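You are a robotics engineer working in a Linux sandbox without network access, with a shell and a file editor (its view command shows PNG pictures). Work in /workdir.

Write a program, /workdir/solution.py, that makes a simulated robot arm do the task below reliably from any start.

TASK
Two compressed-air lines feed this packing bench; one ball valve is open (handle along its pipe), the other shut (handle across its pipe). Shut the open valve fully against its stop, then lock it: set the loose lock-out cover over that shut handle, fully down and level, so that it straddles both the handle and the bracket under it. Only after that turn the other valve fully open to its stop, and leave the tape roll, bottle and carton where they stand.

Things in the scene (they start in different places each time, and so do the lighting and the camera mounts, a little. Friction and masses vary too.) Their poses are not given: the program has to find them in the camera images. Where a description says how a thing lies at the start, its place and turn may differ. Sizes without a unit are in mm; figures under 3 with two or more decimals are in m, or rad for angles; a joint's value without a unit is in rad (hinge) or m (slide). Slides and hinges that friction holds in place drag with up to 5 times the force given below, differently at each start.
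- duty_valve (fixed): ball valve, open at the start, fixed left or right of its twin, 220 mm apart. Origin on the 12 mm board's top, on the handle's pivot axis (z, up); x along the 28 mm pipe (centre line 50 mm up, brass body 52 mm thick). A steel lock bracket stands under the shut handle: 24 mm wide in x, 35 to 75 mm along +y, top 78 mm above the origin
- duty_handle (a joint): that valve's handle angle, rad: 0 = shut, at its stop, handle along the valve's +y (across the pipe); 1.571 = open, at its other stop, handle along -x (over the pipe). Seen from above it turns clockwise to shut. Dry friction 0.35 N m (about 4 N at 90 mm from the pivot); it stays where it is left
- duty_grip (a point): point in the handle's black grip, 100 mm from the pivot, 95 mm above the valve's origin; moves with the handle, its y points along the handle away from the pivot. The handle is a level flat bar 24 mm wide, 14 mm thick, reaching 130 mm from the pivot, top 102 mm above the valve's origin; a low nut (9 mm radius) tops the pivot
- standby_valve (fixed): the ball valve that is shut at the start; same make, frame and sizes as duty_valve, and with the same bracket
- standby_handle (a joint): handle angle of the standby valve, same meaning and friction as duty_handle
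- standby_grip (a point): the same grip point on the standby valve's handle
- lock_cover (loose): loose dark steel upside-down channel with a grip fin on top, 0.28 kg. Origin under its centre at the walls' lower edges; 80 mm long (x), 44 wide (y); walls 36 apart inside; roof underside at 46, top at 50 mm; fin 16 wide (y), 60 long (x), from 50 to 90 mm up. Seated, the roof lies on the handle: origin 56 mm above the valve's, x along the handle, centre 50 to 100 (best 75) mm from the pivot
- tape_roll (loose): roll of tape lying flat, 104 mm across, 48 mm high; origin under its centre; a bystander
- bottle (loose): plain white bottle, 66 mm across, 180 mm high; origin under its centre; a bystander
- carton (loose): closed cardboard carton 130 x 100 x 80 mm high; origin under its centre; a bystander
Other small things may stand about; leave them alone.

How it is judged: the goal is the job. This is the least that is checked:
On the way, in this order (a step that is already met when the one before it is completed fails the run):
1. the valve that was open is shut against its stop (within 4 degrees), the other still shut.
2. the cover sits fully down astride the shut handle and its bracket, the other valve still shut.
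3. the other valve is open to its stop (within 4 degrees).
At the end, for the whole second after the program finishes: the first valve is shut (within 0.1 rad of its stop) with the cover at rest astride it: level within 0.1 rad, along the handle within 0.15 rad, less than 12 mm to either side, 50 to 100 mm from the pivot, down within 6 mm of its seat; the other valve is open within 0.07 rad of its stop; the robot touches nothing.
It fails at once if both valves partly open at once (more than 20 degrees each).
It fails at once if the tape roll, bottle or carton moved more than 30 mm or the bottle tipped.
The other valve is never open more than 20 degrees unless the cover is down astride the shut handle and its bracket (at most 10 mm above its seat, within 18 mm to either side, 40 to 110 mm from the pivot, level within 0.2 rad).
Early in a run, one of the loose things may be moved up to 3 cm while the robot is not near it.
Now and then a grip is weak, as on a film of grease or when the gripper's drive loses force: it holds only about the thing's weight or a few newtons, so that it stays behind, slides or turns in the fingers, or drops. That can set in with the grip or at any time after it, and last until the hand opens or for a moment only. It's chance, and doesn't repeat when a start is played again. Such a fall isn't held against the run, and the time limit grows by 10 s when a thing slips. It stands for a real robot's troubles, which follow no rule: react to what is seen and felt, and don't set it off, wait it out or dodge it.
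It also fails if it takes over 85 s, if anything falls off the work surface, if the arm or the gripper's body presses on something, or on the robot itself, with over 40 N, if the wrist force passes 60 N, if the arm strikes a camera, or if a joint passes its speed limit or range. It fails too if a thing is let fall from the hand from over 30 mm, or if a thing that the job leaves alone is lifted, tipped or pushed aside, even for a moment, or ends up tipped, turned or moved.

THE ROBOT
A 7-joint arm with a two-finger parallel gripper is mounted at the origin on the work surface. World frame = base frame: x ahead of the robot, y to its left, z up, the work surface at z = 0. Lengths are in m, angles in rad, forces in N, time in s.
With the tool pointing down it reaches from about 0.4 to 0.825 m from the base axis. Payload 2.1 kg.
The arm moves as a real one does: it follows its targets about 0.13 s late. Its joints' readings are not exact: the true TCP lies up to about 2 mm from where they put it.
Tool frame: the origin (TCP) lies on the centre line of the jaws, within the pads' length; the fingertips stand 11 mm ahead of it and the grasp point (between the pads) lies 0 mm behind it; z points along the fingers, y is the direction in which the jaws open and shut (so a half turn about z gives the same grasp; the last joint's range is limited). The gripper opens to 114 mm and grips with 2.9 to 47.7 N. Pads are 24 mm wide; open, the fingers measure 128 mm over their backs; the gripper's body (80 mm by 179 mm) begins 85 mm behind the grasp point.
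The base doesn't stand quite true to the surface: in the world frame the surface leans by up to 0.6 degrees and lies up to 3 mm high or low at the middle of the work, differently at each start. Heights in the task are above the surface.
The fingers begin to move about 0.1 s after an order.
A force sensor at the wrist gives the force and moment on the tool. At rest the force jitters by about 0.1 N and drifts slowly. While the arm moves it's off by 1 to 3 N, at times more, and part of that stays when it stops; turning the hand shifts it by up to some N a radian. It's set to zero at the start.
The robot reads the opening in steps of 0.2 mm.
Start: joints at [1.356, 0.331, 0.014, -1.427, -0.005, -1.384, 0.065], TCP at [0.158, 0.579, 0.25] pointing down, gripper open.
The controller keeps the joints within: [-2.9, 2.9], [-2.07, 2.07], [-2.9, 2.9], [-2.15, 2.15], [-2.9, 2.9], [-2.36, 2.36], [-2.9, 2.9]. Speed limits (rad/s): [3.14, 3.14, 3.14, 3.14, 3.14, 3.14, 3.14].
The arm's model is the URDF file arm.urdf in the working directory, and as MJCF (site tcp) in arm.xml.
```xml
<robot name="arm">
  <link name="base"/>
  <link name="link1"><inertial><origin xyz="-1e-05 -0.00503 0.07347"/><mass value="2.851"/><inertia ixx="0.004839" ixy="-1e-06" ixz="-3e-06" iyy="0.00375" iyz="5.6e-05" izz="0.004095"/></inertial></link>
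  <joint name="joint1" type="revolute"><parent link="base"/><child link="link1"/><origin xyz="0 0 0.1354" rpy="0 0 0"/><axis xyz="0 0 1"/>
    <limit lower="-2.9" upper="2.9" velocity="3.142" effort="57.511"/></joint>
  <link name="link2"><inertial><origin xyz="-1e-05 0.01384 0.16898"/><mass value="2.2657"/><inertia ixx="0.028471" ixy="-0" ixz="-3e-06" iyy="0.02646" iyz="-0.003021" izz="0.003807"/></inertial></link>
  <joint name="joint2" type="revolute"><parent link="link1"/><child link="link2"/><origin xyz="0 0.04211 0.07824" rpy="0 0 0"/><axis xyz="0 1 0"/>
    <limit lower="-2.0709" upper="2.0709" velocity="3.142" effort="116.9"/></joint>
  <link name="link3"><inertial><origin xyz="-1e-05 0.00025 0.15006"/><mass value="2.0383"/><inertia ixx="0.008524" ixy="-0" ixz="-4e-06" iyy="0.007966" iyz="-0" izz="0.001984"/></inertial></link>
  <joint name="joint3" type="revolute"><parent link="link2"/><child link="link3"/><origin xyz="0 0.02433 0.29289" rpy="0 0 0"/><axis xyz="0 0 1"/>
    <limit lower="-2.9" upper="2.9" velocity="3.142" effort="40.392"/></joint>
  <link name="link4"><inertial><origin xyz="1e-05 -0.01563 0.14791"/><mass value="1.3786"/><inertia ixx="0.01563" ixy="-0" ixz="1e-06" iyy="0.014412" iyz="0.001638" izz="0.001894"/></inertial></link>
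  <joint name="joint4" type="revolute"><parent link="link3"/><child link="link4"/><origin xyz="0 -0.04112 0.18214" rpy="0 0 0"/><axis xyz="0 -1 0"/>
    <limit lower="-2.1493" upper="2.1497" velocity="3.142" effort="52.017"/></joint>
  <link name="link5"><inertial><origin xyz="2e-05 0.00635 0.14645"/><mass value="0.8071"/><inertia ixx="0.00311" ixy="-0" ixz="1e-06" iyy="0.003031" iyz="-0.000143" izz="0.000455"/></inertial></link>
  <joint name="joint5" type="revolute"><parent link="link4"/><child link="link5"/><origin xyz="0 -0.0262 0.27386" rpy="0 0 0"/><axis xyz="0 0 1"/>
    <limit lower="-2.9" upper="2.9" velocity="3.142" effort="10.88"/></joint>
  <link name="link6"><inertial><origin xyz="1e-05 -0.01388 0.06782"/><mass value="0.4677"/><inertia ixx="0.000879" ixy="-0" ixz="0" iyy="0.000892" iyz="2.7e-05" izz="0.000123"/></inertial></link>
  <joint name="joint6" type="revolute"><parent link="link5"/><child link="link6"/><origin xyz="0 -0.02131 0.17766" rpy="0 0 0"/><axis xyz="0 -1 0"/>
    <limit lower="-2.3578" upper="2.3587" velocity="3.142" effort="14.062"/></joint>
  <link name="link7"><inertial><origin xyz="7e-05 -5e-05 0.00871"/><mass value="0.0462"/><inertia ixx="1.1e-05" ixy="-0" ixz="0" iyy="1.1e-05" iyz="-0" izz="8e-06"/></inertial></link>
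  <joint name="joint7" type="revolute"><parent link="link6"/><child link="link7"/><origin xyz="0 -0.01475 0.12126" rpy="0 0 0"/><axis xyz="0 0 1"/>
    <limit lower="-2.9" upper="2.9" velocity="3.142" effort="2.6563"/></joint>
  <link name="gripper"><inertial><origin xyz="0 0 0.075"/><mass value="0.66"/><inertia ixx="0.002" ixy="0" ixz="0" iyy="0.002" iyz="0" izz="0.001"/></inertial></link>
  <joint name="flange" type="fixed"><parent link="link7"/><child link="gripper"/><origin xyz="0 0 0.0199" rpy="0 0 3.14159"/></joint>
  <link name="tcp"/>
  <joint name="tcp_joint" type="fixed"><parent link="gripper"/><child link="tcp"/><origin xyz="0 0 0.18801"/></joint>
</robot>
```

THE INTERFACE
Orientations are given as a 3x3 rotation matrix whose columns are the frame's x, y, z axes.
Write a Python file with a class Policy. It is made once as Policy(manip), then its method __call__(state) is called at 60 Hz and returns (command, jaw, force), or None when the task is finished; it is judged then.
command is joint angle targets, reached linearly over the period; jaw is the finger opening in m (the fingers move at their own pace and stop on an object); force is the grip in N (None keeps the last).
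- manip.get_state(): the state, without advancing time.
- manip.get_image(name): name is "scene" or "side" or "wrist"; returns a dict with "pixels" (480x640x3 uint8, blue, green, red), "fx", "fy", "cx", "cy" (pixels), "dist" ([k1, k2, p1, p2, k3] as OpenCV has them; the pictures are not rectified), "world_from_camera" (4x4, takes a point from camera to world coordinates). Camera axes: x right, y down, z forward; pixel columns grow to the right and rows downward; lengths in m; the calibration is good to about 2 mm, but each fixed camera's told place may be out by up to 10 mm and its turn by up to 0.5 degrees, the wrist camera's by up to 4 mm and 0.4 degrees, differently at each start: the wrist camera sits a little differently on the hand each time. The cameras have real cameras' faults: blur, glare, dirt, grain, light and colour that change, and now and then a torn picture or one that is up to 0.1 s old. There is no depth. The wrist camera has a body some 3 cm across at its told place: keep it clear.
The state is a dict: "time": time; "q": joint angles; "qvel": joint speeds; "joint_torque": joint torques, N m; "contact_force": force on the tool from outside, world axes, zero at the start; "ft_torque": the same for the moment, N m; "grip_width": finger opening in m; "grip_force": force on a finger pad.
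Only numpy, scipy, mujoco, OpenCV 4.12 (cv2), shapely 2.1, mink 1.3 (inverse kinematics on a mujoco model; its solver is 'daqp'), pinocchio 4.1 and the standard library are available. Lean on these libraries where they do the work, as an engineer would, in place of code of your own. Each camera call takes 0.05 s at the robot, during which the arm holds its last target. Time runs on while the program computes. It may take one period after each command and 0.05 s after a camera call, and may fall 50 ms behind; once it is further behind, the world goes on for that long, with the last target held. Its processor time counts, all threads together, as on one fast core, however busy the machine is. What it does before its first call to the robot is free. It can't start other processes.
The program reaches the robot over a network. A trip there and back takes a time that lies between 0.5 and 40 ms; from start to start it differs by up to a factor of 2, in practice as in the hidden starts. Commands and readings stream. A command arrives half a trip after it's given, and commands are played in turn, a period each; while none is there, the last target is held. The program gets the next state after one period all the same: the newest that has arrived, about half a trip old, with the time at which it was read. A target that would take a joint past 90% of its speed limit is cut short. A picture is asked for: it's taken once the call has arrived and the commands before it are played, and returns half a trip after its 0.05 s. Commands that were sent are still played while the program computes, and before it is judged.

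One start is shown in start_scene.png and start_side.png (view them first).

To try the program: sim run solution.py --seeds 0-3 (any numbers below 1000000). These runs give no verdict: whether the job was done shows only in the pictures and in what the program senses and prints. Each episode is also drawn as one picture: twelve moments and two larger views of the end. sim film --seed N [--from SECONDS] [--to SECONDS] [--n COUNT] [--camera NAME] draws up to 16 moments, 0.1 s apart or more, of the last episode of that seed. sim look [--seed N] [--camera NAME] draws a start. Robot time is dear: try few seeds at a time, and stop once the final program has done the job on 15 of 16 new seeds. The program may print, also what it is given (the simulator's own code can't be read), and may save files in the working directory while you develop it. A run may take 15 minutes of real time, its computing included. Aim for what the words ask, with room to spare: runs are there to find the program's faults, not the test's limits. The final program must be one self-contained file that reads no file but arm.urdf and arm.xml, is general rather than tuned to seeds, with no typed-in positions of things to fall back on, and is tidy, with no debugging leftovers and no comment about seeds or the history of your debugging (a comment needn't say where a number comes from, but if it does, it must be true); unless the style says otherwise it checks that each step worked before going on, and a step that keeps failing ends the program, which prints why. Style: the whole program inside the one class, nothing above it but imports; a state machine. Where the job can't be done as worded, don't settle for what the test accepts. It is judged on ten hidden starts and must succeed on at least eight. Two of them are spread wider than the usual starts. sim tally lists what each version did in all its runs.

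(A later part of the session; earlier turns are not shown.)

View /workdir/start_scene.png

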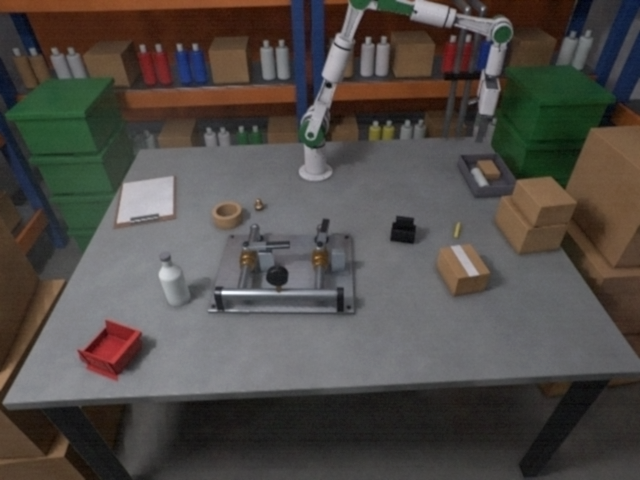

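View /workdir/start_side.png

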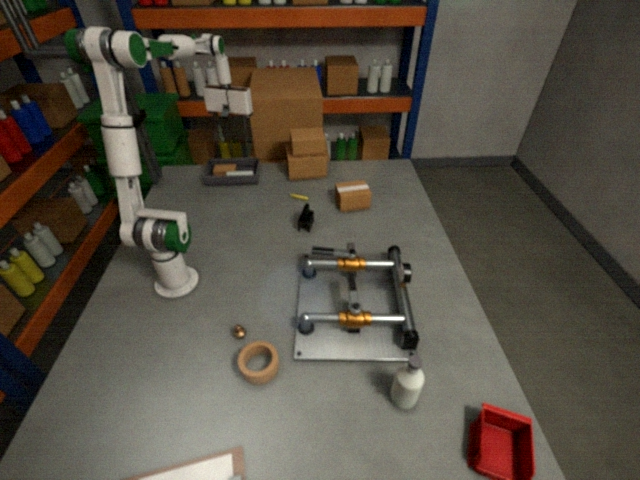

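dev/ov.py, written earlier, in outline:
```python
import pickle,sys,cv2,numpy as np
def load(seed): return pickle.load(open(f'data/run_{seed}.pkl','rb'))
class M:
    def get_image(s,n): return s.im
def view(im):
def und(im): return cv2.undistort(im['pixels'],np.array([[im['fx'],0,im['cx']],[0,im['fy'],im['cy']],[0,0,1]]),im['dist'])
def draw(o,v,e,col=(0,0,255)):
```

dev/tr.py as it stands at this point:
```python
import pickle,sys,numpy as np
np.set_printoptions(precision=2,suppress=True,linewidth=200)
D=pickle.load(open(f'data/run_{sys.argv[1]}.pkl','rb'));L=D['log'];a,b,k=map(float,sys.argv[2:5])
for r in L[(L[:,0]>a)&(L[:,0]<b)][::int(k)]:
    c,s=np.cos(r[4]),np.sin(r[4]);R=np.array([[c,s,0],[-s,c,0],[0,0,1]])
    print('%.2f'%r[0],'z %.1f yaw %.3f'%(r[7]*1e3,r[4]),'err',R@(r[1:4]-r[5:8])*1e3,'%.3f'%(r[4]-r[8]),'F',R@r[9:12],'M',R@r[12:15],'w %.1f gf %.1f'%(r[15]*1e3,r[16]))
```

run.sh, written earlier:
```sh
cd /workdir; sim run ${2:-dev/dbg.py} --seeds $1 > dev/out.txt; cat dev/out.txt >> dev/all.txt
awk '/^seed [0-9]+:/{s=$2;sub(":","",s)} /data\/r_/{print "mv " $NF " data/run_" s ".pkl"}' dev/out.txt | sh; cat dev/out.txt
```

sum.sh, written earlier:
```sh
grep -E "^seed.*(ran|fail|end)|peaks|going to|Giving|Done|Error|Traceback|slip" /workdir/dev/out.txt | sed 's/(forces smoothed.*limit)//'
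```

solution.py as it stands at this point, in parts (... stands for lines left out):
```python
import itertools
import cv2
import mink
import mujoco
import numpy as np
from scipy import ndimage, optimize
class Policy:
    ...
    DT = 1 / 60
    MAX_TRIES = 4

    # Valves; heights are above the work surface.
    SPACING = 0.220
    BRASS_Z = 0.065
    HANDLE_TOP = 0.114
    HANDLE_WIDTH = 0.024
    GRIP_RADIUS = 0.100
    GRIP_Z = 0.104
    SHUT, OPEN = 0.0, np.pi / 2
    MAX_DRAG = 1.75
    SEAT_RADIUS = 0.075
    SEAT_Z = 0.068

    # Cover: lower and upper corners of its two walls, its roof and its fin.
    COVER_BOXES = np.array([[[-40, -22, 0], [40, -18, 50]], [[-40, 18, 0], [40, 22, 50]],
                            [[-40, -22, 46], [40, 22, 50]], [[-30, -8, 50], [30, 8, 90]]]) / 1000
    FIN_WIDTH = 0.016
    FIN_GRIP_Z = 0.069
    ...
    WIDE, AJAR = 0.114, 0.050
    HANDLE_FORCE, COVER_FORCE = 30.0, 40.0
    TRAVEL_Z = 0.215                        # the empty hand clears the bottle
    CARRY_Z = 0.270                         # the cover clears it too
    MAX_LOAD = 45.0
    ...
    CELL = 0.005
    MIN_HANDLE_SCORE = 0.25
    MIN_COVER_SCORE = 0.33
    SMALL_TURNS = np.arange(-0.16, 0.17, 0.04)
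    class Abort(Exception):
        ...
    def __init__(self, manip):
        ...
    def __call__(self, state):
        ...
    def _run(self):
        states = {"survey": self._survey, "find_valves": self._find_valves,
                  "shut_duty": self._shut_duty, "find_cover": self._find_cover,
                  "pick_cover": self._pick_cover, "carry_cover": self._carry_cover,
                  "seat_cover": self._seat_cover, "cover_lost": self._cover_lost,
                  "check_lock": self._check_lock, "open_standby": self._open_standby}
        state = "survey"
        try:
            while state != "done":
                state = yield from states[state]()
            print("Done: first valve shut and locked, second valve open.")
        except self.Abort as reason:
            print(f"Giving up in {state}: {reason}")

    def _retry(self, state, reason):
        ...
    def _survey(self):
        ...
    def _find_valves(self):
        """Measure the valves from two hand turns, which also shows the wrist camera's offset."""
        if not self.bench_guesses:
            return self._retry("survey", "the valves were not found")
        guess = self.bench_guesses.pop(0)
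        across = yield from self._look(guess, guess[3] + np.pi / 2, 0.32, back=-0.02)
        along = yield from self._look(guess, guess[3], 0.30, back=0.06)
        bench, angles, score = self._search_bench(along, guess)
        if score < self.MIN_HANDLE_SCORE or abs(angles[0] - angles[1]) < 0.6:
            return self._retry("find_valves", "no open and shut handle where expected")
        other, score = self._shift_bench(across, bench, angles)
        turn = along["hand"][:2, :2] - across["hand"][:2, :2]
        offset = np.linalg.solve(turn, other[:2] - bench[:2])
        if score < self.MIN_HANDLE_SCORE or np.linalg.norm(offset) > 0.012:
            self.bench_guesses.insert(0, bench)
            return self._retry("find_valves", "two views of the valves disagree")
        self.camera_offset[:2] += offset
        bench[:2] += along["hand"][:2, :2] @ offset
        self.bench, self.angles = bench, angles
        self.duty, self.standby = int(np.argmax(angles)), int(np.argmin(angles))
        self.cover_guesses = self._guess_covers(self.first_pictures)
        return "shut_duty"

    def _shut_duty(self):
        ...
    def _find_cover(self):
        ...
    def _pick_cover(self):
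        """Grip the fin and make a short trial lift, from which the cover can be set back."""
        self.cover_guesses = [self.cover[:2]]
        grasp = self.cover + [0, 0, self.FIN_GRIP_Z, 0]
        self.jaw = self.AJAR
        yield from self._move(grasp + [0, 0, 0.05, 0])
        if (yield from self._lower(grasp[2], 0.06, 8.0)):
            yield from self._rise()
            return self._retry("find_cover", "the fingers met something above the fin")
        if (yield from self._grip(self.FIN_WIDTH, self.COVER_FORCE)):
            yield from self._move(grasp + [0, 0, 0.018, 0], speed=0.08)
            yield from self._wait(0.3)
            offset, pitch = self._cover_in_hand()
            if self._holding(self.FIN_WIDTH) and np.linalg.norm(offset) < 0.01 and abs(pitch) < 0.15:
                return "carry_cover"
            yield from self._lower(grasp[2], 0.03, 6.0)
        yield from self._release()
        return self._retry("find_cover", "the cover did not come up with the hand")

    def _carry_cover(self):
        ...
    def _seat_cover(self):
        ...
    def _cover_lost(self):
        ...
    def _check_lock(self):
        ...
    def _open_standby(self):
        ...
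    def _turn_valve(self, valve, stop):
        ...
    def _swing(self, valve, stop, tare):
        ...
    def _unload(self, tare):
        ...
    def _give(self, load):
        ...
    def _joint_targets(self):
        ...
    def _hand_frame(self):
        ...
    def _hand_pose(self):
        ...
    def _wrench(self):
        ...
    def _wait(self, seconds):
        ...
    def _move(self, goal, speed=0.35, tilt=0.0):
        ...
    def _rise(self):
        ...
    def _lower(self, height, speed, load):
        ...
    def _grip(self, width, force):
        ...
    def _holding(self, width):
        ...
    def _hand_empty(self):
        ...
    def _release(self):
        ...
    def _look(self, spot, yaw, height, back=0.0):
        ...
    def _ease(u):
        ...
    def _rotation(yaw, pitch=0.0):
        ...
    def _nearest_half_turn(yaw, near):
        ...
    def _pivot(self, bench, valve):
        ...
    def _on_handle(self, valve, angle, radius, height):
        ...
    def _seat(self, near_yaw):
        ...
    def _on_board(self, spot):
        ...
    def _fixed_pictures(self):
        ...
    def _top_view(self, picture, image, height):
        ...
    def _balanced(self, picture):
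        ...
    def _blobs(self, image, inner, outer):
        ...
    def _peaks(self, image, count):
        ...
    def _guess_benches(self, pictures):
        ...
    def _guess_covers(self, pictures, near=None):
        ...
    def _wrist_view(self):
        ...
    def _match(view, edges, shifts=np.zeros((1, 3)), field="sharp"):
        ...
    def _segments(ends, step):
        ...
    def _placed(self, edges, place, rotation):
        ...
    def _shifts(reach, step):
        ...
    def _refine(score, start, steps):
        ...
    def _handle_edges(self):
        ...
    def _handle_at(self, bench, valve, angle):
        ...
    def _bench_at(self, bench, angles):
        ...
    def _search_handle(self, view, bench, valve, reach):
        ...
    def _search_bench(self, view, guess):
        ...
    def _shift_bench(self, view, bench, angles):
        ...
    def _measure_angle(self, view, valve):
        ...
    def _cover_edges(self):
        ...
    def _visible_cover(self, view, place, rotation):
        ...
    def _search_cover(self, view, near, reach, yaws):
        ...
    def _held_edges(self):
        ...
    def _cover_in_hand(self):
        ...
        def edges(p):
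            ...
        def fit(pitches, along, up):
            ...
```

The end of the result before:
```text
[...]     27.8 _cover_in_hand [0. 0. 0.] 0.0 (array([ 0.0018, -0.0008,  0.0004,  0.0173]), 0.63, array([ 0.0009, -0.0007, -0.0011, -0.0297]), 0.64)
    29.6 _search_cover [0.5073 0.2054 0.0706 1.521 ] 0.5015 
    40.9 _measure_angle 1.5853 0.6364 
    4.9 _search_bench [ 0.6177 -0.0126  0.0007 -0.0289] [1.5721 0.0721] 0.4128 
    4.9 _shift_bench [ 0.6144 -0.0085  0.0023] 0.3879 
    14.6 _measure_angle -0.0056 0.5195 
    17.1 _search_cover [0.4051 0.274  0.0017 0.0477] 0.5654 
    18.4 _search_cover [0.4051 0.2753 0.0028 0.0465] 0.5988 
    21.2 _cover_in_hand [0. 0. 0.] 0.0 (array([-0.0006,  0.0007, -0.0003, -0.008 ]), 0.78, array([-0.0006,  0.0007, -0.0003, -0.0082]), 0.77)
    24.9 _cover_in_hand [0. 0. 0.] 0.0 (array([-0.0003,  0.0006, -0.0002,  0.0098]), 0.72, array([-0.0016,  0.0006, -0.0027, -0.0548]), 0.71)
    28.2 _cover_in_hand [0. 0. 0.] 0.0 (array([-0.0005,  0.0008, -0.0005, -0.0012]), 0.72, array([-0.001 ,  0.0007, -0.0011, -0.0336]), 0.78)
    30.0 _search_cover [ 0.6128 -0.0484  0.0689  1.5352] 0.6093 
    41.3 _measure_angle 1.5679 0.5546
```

```bash
cd /workdir; python3 - <<'E'
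s=open('solution.py').read()
s=s.replace("""        self.bench, self.angles""","""        bench[2] = (bench[2] + other[2]) / 2
        self.bench, self.angles""").replace("GRIP_Z = 0.104","GRIP_Z = 0.106")
open('solution.py','w').write(s)
E
cat > dev/fault.py <<'E'
import importlib.util,numpy as np
sp=importlib.util.spec_from_file_location('dbg','/workdir/dev/dbg.py');dbg=importlib.util.module_from_spec(sp);sp.loader.exec_module(dbg)
MODE=open('/workdir/dev/mode.txt').read().split()
class Policy(dbg.Policy):
    t0=None;fired=False
    def mark(s,m):
        if MODE[0]==m and s.t0 is None: s.t0=s.reading['time']+float(MODE[1])
    def _carry_cover(s):
        s.mark('drop');s.mark('slide');return (yield from super()._carry_cover())
    def _swing(s,*a):
        s.mark('weak');return (yield from super()._swing(*a))
    def _cover_in_hand(s):
        return super()._cover_in_hand()
    def _grip(s,w,f):
        if w<.02 and MODE[0]=='crooked' and not s.fired:
            s.fired=True;p=s.pose.copy();d=s._rotation(p[3])@[float(MODE[2]),0,float(MODE[3])]
            yield from s._move(p+[*d,0],tilt=float(MODE[1]));yield from s._wait(.3)
            r=yield from super()._grip(w,f)
            yield from s._move(s.pose+[0,0,.03,0],tilt=s.tilt);s.skip=True
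            return r
        r=yield from super()._grip(w,f)
        if w<.02: s.mark('behind')
        return r
    def _pick_cover(s):
        if MODE[0]=='crooked' and not s.fired:
            g=s.cover+[0,0,s.FIN_GRIP_Z,0];s.jaw=s.AJAR;yield from s._move(g,speed=.15);yield from s._grip(.016,40);return 'carry_cover'
        return (yield from super()._pick_cover())
    def __call__(s,st):
        r=super().__call__(st)
        if r and s.t0 is not None and st['time']>s.t0:
            dt=st['time']-s.t0
            if MODE[0]=='drop' and dt<.25: return r[0],.019,r[2]
            if MODE[0]=='behind' and dt<.8: return r[0],.019,r[2]
            if MODE[0]=='weak' and not s.fired:
                if r[1]>.01: s.fired=True
                return r[0],r[1],2.9
        return r
E
f(){ echo "=== $1"; echo "$1" > dev/mode.txt; sh dev/run.sh $2 dev/fault.py >/dev/null; sh dev/sum.sh; grep -E "_in_hand|_lower|_swing" dev/out.txt | cut -c1-170; grep picture dev/out.txt; }
f "behind 0" 30; f "weak 1" 31-32; f "crooked 0.3 0.008 0.008" 33; f "crooked -0.35 -0.005 0.015" 34; f "drop 0.5" 35; f "drop 1.8" 36-37; f "drop 2.3" 38-39
```

```bash
cd /workdir; cat > dev/null.py <<'E'
import sys;sys.path.insert(0,'dev')
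from ov import *
rng=np.random.default_rng(0);cs=[];hs=[]
for seed in range(2,18):
    D=load(seed);W=[im for im in D['ims'] if im['name']=='wrist'];P.bench=D['bench']
    for im in W[:3]+W[-1:]:
        v=view(im);p=v['hand'][:3,3]*[1,1,0]+[*rng.uniform(-.05,.05,2),0]
        c,s=P._search_cover(v,p,.07,np.arange(0,np.pi,.08));cs.append((round(float(s),2),round(c[2],3)))
    v=view(W[2]);st=P._seat if 0 else None
    p=v['hand'][:3,3]*[1,1,0]+[0,0,.068]+v['hand'][:3,0]*-.035
    c,s=P._search_cover(v,p,.04,np.arctan2(v['hand'][1,0],v['hand'][0,0])+P.SMALL_TURNS);print('bare seat',round(float(s),2),(c[:3]-p).round(3))
    v=view(W[1]);hs.append(round(float(P._search_bench(v,D['bench']+[*rng.uniform(.04,.08,2)*rng.choice([-1,1],2),0,0])[2]),2))
print(sorted(cs)[::-1][:20]);print(hs)
E
python3 dev/null.py
```

```text
=== behind 0
seed 30: ran (59.7 s, 1.7 s of it while the program computed)
  peaks : {'wrist_N': 16.91, 'joint_speed': 0.51}
    23.4 s: the cover did not come up with the hand; going to find_cover
    31.7 s: the cover left the hand; going to find_cover
    Done: first valve shut and locked, second valve open.
    12.4 _swing True [ 0.6797 -0.0047  0.1037 -1.5407] w 0.0240 [-15.7   1.7   5.1] [ 0.6795 -0.0049  0.1018 -1.5297]
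    21.7 _cover_in_hand [-0.0019 -0.002  -0.019 ] -0.0533 (array([-0.0009, -0.0017, -0.0173, -0.0253]), 0.57, array([-0.0019, -0.002 , -0.019 , -0.0533]), 0.67)
    22.3 _lower True [ 0.4212 -0.4367  0.083  -2.3413] w 0.0158 [-1.1  1.2  7. ] 
    30.2 _cover_in_hand [0. 0. 0.] 0.0 (array([-0.002 , -0.0006, -0.0006, -0.0092]), 0.64, array([-0.0026, -0.0005, -0.0016, -0.0513]), 0.68)
    38.8 _cover_in_hand [0. 0. 0.] 0.0 (array([-0.0016, -0.0005, -0.0007, -0.0107]), 0.61, array([-0.0022, -0.0005, -0.0016, -0.0515]), 0.66)
    42.9 _cover_in_hand [0. 0. 0.] 0.0 (array([-0.0027, -0.0007, -0.0022, -0.0058]), 0.7, array([-0.0036, -0.0008, -0.0035, -0.0498]), 0.76)
    46.1 _lower True [ 0.6805 -0.0296  0.1338 -1.5295] w 0.0158 [0.1 0.3 3.5] 
    46.3 _cover_in_hand [0. 0. 0.] 0.0 (array([-0.003 , -0.0009, -0.0027, -0.0043]), 0.74, array([-0.0026, -0.0008, -0.0004,  0.0026]), 0.74)
    56.1 _swing True [0.5773 0.1138 0.1037 0.0492] w 0.0240 [ 1.  12.   1.7] [0.5747 0.1109 0.1018 0.0411]
seed 30 drawn, picture: /workdir/pics/film_46_30.png
=== weak 1
  peaks : {'wrist_N': 4.51, 'joint_speed': 1.17}
  peaks : {'wrist_N': 7.01, 'joint_speed': 1.24}
seed 31 drawn, picture: /workdir/pics/film_48_31.png
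seed 32 drawn, picture: /workdir/pics/film_48_32.png
=== crooked 0.3 0.008 0.008
seed 33: ran (45.69 s, 0.75 s of it while the program computed)
  peaks : {'wrist_N': 15.22, 'joint_speed': 0.5}
    Done: first valve shut and locked, second valve open.
    12.2 _swing True [ 0.6755  0.1973  0.1019 -1.6556] w 0.0242 [-14.1  -1.8   4. ] [ 0.677   0.1969  0.1012 -1.6514]
    25.5 _cover_in_hand [-0.0061 -0.0008 -0.0077] -0.3606 (array([-0.0026, -0.0007,  0.0026,  0.005 ]), 0.54, array([-0.0061, -0.0008, -0.0077, -0.3606]), 0.77)
    29.1 _lower True [0.6762 0.1802 0.1382 1.4959] w 0.0158 [-0.9  0.3  2.3] 
    29.3 _cover_in_hand [-0.0058 -0.0009 -0.0073] -0.3531 (array([-0.0037,  0.0008, -0.0069,  0.011 ]), 0.49, array([-0.0058, -0.0009, -0.0073, -0.3531]), 0.61)
    42.1 _swing True [ 0.554  -0.113   0.1043 -0.0635] w 0.0240 [ 1.9 13.3  0.8] [ 0.5515 -0.114   0.1012 -0.0806]
seed 33 drawn, picture: /workdir/pics/film_49_33.png
=== crooked -0.35 -0.005 0.015
seed 34: ran (42.66 s, 0.78 s of it while the program computed)
  peaks : {'wrist_N': 14.14, 'joint_speed': 0.51}
    Done: first valve shut and locked, second valve open.
    11.9 _swing True [ 0.5451 -0.0426  0.1027 -1.5282] w 0.0240 [-12.9   3.4   2.2] [ 0.5452 -0.0434  0.101  -1.5194]
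    25.4 _cover_in_hand [-0.0023  0.0005 -0.0144] 0.2989 (array([-0.0041,  0.0025,  0.0058,  0.0027]), 0.43, array([-0.0023,  0.0005, -0.0144,  0.2989]), 0.69)
    28.8 _lower True [ 0.5468 -0.0667  0.1499 -1.5198] w 0.0158 [0.1 1.3 3.2] 
    29.0 _cover_in_hand [-0.0034  0.0013 -0.0206] 0.3128 (array([-0.0041,  0.002 ,  0.0048,  0.0452]), 0.35, array([-0.0034,  0.0013, -0.0206,  0.3128]), 0.67)
    39.0 _swing True [0.4416 0.0734 0.103  0.058 ] w 0.0239 [ 0.4 14.   1. ] [0.4392 0.0713 0.101  0.0514]
seed 34 drawn, picture: /workdir/pics/film_50_34.png
=== drop 0.5
seed 35: ran (50.3 s, 1.32 s of it while the program computed)
  peaks : {'wrist_N': 14.82, 'joint_speed': 0.63}
    22.1 s: the cover left the hand; going to find_cover
    Done: first valve shut and locked, second valve open.
    11.9 _swing True [ 0.5197 -0.0109  0.1032 -1.4299] w 0.0239 [-14.2   0.5   3.5] [ 0.5201 -0.0102  0.1011 -1.4199]
    20.6 _cover_in_hand [0. 0. 0.] 0.0 (array([ 0.0025, -0.0006,  0.0025, -0.0031]), 0.69, array([ 0.0018, -0.0006,  0.0017, -0.0506]), 0.69)
    29.1 _cover_in_hand [0. 0. 0.] 0.0 (array([ 0.0018, -0.0006,  0.0003, -0.0069]), 0.65, array([ 0.0017, -0.0007,  0.0002, -0.0076]), 0.65)
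    32.5 _cover_in_hand [0. 0. 0.] 0.0 (array([ 0.0016, -0.0008,  0.0003,  0.0094]), 0.72, array([ 0.0009, -0.0007, -0.0006, -0.0392]), 0.73)
    35.8 _lower True [ 0.524  -0.035   0.1313  1.7217] w 0.0158 [-1.4  0.4  4.3] 
    36.0 _cover_in_hand [0. 0. 0.] 0.0 (array([ 0.0014, -0.0009, -0.0003,  0.0011]), 0.67, array([ 0.0009, -0.0007, -0.0006, -0.0388]), 0.72)
    46.7 _swing True [0.4052 0.0965 0.1029 0.1515] w 0.0239 [-0.1 10.3  2.3] [0.4032 0.0934 0.1011 0.1509]
seed 35 drawn, picture: /workdir/pics/film_51_35.png
=== drop 1.8
seed 36: ran (51.63 s, 1.46 s of it while the program computed)
  peaks : {'wrist_N': 15.27, 'joint_speed': 0.66}
    23.7 s: the cover left the hand; going to find_cover
    30.3 s: the cover did not come up with the hand; going to find_cover
    37.0 s: the cover did not come up with the hand; going to find_cover
    43.7 s: the cover did not come up with the hand; going to find_cover
    Giving up in pick_cover: the cover did not come up with the hand
seed 37: ran (54.73 s, 1.63 s of it while the program computed)
  peaks : {'wrist_N': 13.12, 'joint_speed': 0.72}
    24.0 s: the cover left the hand; going to find_cover
    30.8 s: the cover did not come up with the hand; going to find_cover
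    32.6 s: the cover was not found standing upright; going to find_cover
    39.1 s: the cover did not come up with the hand; going to find_cover
    46.4 s: the cover did not come up with the hand; going to find_cover
    Giving up in pick_cover: the cover did not come up with the hand
    12.5 _swing True [ 0.6219  0.269   0.1007 -1.6001] w 0.0239 [-14.9   0.5   1.1] [ 0.6211  0.2687  0.0997 -1.5926]
    20.9 _cover_in_hand [0. 0. 0.] 0.0 (array([-0.0011, -0.0008, -0.0005, -0.0069]), 0.66, array([-0.002 , -0.0007, -0.002 , -0.0428]), 0.7)
    12.4 _swing True [ 0.6103  0.0888  0.1031 -1.5164] w 0.0240 [-11.9  -1.6   0.4] [ 0.6093  0.0884  0.1021 -1.5059]
    21.3 _cover_in_hand [0. 0. 0.] 0.0 (array([0.0005, 0.002 , 0.0008, 0.0106]), 0.72, array([-0.0002,  0.0022, -0.0006, -0.0311]), 0.75)
seed 36 drawn, picture: /workdir/pics/film_53_36.png
seed 37 drawn, picture: /workdir/pics/film_53_37.png
=== drop 2.3
seed 38: ran (37.24 s, 0.68 s of it while the program computed)
  peaks : {'wrist_N': 17.68, 'joint_speed': 0.5}
    25.1 s: the cover left the hand; going to check_lock
    Done: first valve shut and locked, second valve open.
seed 39: ran (65.0 s, 2.15 s of it while the program computed)
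  peaks : {'wrist_N': 17.77, 'joint_speed': 0.68}
    22.8 s: the cover left the hand; going to find_cover
    33.1 s: the cover did not come up with the hand; going to find_cover
    38.1 s: the fingers met something above the fin; going to find_cover
    43.0 s: the fingers met something above the fin; going to find_cover
    48.9 s: the cover did not come up with the hand; going to find_cover
    56.4 s: the cover did not come up with the hand; going to find_cover
    Giving up in pick_cover: the cover did not come up with the hand
    12.3 _swing True [ 0.5994  0.0433  0.1052 -1.536 ] w 0.0242 [-16.2   2.7   5.8] [ 0.5992  0.0418  0.1039 -1.5256]
    21.8 _cover_in_hand [0. 0. 0.] 0.0 (array([ 0.0001,  0.0003,  0.    , -0.0015]), 0.63, array([-0.0002,  0.0001, -0.0001, -0.0295]), 0.68)
    33.6 _swing True [0.4964 0.1594 0.1061 0.0526] w 0.0240 [ 1.4 11.4 -2.9] [0.4939 0.1571 0.1039 0.0452]
    11.6 _swing True [ 0.5344  0.0665  0.1066 -1.6258] w 0.0240 [-15.4   0.5   7. ] [ 0.5352  0.0669  0.1038 -1.6158]
    19.6 _cover_in_hand [0. 0. 0.] 0.0 (array([ 0.001 , -0.0006,  0.0022, -0.0179]), 0.76, array([ 0.0003, -0.0007,  0.0012, -0.0031]), 0.76)
    37.4 _lower True [ 0.5725 -0.248   0.0536 -1.1482] w 0.0500 [ 0.8  1.2 13.5] 
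    42.3 _lower True [ 0.5726 -0.2479  0.0538 -1.1454] w 0.0500 [ 1.   0.5 10.5] 
    54.5 _cover_in_hand [0. 0. 0.] 0.0 (array([ 0.0022,  0.0002,  0.0041, -0.0005]), 0.51, array([ 0.0021,  0.0002,  0.004 , -0.0013]), 0.51)
    55.3 _lower True [ 0.5773 -0.2479  0.0757 -1.1457] w 0.0080 [1.2 1.1 7.9] 
    61.9 _cover_in_hand [0. 0. 0.] 0.0 (array([0.002 , 0.001 , 0.0039, 0.0132]), 0.47, array([-0.0059,  0.0025, -0.008 , -0.1264]), 0.51)
    62.6 _lower True [ 0.5805 -0.2484  0.0755 -1.1604] w 0.0092 [0.1 0.2 8.1] 
seed 38 drawn, picture: /workdir/pics/film_55_38.png
seed 39 drawn, picture: /workdir/pics/film_55_39.png
```

```text
bare seat 0.24 [0.035 0.023 0.001]
bare seat 0.25 [-0.    -0.04   0.002]
bare seat 0.27 [-0.001 -0.001 -0.005]
bare seat 0.31 [-0.005 -0.029 -0.007]
bare seat 0.31 [-0.002 -0.003  0.007]
bare seat 0.33 [-0.002 -0.039  0.002]
bare seat 0.24 [-0.001 -0.002 -0.   ]
bare seat 0.3 [-0.003  0.022 -0.005]
bare seat 0.31 [-0.002 -0.002 -0.004]
bare seat 0.28 [-0.001  0.017  0.001]
bare seat 0.36 [-0.028  0.032 -0.004]
bare seat 0.25 [-0.003 -0.038  0.007]
bare seat 0.25 [-0.003 -0.001 -0.002]
bare seat 0.3 [-0.003 -0.003 -0.001]
bare seat 0.35 [-0.002 -0.002  0.002]
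bare seat 0.24 [-0.    -0.001  0.001]
[(0.39, np.float64(0.001)), (0.39, np.float64(0.0)), (0.39, np.float64(-0.015)), (0.38, np.float64(0.051)), (0.38, np.float64(-0.013)), (0.38, np.float64(-0.031)), (0.37, np.float64(-0.011)), (0.35, np.float64(0.014)), (0.35, np.float64(0.011)), (0.35, np.float64(-0.0)), (0.35, np.float64(-0.015)), (0.35, np.float64(-0.023)), (0.34, np.float64(-0.003)), (0.34, np.float64(-0.004)), (0.34, np.float64(-0.022)), (0.33, np.float64(0.008)), (0.33, np.float64(0.003)), (0.33, np.float64(-0.014)), (0.33, np.float64(-0.026)), (0.32, np.float64(0.023))]
[0.09, 0.2, 0.24, 0.22, 0.22, 0.21, 0.0, 0.27, 0.14, 0.0, 0.0, 0.29, 0.0, 0.15, 0.0, 0.18]
```

```bash
cd /workdir; grep -A12 -E "^seed 3[12]:" dev/all.txt | cut -c1-200; python3 dev/tr.py 30 29 32.5 6;  python3 dev/ov.py 36 37 39
```

View /workdir/m.png

```text
seed 31: stopped at 9.27 s: joint 7 passed its speed limit (9.27 s, 0.33 s of it while the program computed)
  peaks (forces smoothed over 0.04 s; joint_speed as a share of its limit): {'wrist_N': 4.51, 'joint_speed': 1.17}
  printed:
    5.2 _search_bench [ 0.6498 -0.1238 -0.0018 -0.0102] [0.0401 1.3511] 0.4612 
    5.2 _shift_bench [ 0.6513 -0.1169 -0.0044] 0.5803 
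    8.2 _grip True [ 0.551   0.0133  0.1039 -0.2216] w 0.0240 [ 0.  -0.2  0.1] 
seed 32: stopped at 8.58 s: joint 7 passed its speed limit (8.58 s, 0.33 s of it while the program computed)
  peaks (forces smoothed over 0.04 s; joint_speed as a share of its limit): {'wrist_N': 7.01, 'joint_speed': 1.24}
  printed:
    4.6 _search_bench [ 0.5309  0.0445 -0.0006 -0.0442] [1.5505 0.0277] 0.3914 
    4.6 _shift_bench [0.5287 0.0448 0.0014] 0.4258 
    7.5 _grip True [ 0.4253 -0.0572  0.1063 -0.0595] w 0.0239 [-0.3  3.7  0.8] 
seed 31 drawn, picture: /workdir/pics/film_48_31.png
seed 32 drawn, picture: /workdir/pics/film_48_32.png
2 run
seed 33: ran (45.69 s, 0.75 s of it while the program computed)
  peaks (forces smoothed over 0.04 s; joint_speed as a share of its limit): {'wrist_N': 15.22, 'joint_speed': 0.5}
  printed:
    5.0 _search_bench [ 0.6649 -0.0122 -0.0047 -0.0806] [0.003  1.3803] 0.4461 
29.01 z 68.3 yaw -2.336 err [-0.23  0.13 -2.61] 0.000 F [ 0.27  0.09 -0.82] M [-0.   -0.03  0.  ] w 50.0 gf 0.0
29.11 z 66.0 yaw -2.336 err [-0.25  0.24 -0.27] 0.000 F [ 0.22  0.34 -0.26] M [-0.   -0.03  0.01] w 44.5 gf 0.0
29.21 z 65.8 yaw -2.336 err [-0.25 -0.05 -0.1 ] 0.000 F [ 0.04  0.13 -0.04] M [-0.   -0.03 -0.01] w 32.1 gf 0.0
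29.31 z 65.8 yaw -2.336 err [-0.25 -0.1  -0.1 ] 0.000 F [0.27 0.07 0.1 ] M [-0.   -0.03 -0.01] w 18.7 gf 0.0
29.41 z 65.9 yaw -2.336 err [-0.26 -0.23 -0.13] -0.002 F [0.12 0.1  0.03] M [ 0.06 -0.03 -0.01] w 15.8 gf 40.0
29.51 z 65.9 yaw -2.336 err [-0.27 -0.22  0.42] -0.002 F [ 0.   -0.01  0.23] M [ 0.06 -0.03  0.01] w 15.8 gf 40.0
29.61 z 65.9 yaw -2.336 err [-0.26 -0.22  4.37] -0.002 F [0.2  0.19 0.17] M [ 0.09 -0.04 -0.  ] w 15.8 gf 40.0
29.71 z 66.0 yaw -2.336 err [-0.24  1.39 10.33] -0.001 F [ 0.46  0.9  -1.39] M [ 0.19 -0.03 -0.01] w 15.8 gf 40.0
29.81 z 68.6 yaw -2.336 err [-0.27  6.01 13.04] -0.001 F [-0.2  -0.24 -3.49] M [-0.01 -0.02 -0.  ] w 15.8 gf 40.0
29.91 z 75.4 yaw -2.336 err [-0.29  3.57  8.29] -0.001 F [ 0.86 -0.47 -2.58] M [-0.   -0.02 -0.  ] w 15.8 gf 40.0
30.01 z 81.0 yaw -2.336 err [-0.19  0.01  2.77] -0.000 F [ 0.1   0.19 -2.24] M [ 0.04 -0.03 -0.01] w 15.8 gf 40.0
30.11 z 82.4 yaw -2.336 err [-0.06  0.45  1.3 ] -0.000 F [-0.05 -0.08 -2.89] M [-0.01 -0.02 -0.01] w 15.8 gf 40.0
30.21 z 82.9 yaw -2.336 err [0.03 0.35 0.8 ] -0.000 F [ 0.02 -0.04 -2.63] M [ 0.   -0.02 -0.  ] w 15.8 gf 40.0
30.53 z 83.7 yaw -2.336 err [ 0.14 -0.04  3.45] 0.000 F [-0.09  0.21 -2.56] M [ 0.   -0.03 -0.  ] w 15.9 gf 26.0
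30.63 z 85.5 yaw -2.336 err [ 0.16  0.41 14.24] 0.000 F [ 0.44 -0.09 -2.63] M [-0.01 -0.02 -0.01] w 15.9 gf 25.9
30.73 z 94.6 yaw -2.336 err [-0.15  0.79 25.86] 0.001 F [ 0.93  0.1  -2.37] M [ 0.   -0.04 -0.  ] w 15.8 gf 25.9
30.83 z 113.2 yaw -2.336 err [-0.59 -0.41 20.03] 0.001 F [ 1.47  0.72 -1.11] M [ 0.01 -0.05 -0.  ] w 3.4 gf 0.0
30.93 z 131.2 yaw -2.336 err [-0.68 -2.53  2.01] 0.001 F [-0.03 -0.55  0.32] M [ 0.04 -0.03  0.  ] w 1.7 gf 0.0
31.03 z 134.2 yaw -2.336 err [-0.16 -1.19 -0.98] 0.001 F [-0.26  0.    0.06] M [-0.   -0.03  0.01] w 12.1 gf 0.0
31.13 z 134.2 yaw -2.336 err [ 0.14 -0.3  -0.95] 0.000 F [0.03 0.32 0.02] M [-0.01 -0.03 -0.  ] w 25.2 gf 0.0
31.23 z 134.2 yaw -2.336 err [ 0.14 -0.32 -0.94] 0.000 F [ 0.29  0.31 -0.03] M [-0.01 -0.03 -0.  ] w 38.7 gf 0.0
31.33 z 134.2 yaw -2.336 err [ 0.16 -0.36  5.34] 0.000 F [-0.3   0.09 -0.1 ] M [ 0.   -0.03  0.  ] w 48.3 gf 0.0
31.43 z 135.9 yaw -2.336 err [ 0.2   1.03 24.67] 0.000 F [ 0.68  0.15 -1.34] M [-0.01 -0.03  0.  ] w 49.7 gf 0.0
31.53 z 150.8 yaw -2.336 err [-0.05  1.54 36.8 ] 0.000 F [ 0.49  0.28 -1.41] M [-0.01 -0.03 -0.01] w 50.0 gf 0.0
31.63 z 175.5 yaw -2.336 err [-0.24  0.26 33.23] 0.001 F [ 0.35 -0.29 -0.4 ] M [-0.   -0.03  0.  ] w 50.0 gf 0.0
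31.73 z 199.2 yaw -2.336 err [-0.16 -0.61 15.76] 0.000 F [0.35 1.64 1.87] M [-0.   -0.02 -0.01] w 50.0 gf 0.0
32.01 z 214.1 yaw -2.319 err [0.19 0.34 1.19] 0.016 F [ 0.22 -0.01 -0.25] M [-0.01 -0.02 -0.  ] w 50.0 gf 0.0
32.11 z 214.4 yaw -2.270 err [-0.14  0.38  1.7 ] 0.055 F [-0.19 -0.05 -0.41] M [-0.01 -0.02 -0.01] w 57.4 gf 0.0
32.21 z 215.0 yaw -2.191 err [-0.68  0.47  2.3 ] 0.099 F [ 0.78  0.33 -0.24] M [ 0.01 -0.03 -0.01] w 70.1 gf 0.0
32.31 z 216.2 yaw -2.085 err [-1.07  0.68  2.9 ] 0.139 F [ 0.37 -0.25 -0.56] M [-0.01 -0.03 -0.01] w 83.5 gf 0.0
32.41 z 217.7 yaw -1.956 err [-1.24  0.94  3.44] 0.173 F [0.67 0.21 0.89] M [-0.02 -0.03 -0.  ] w 97.0 gf 0.0
```

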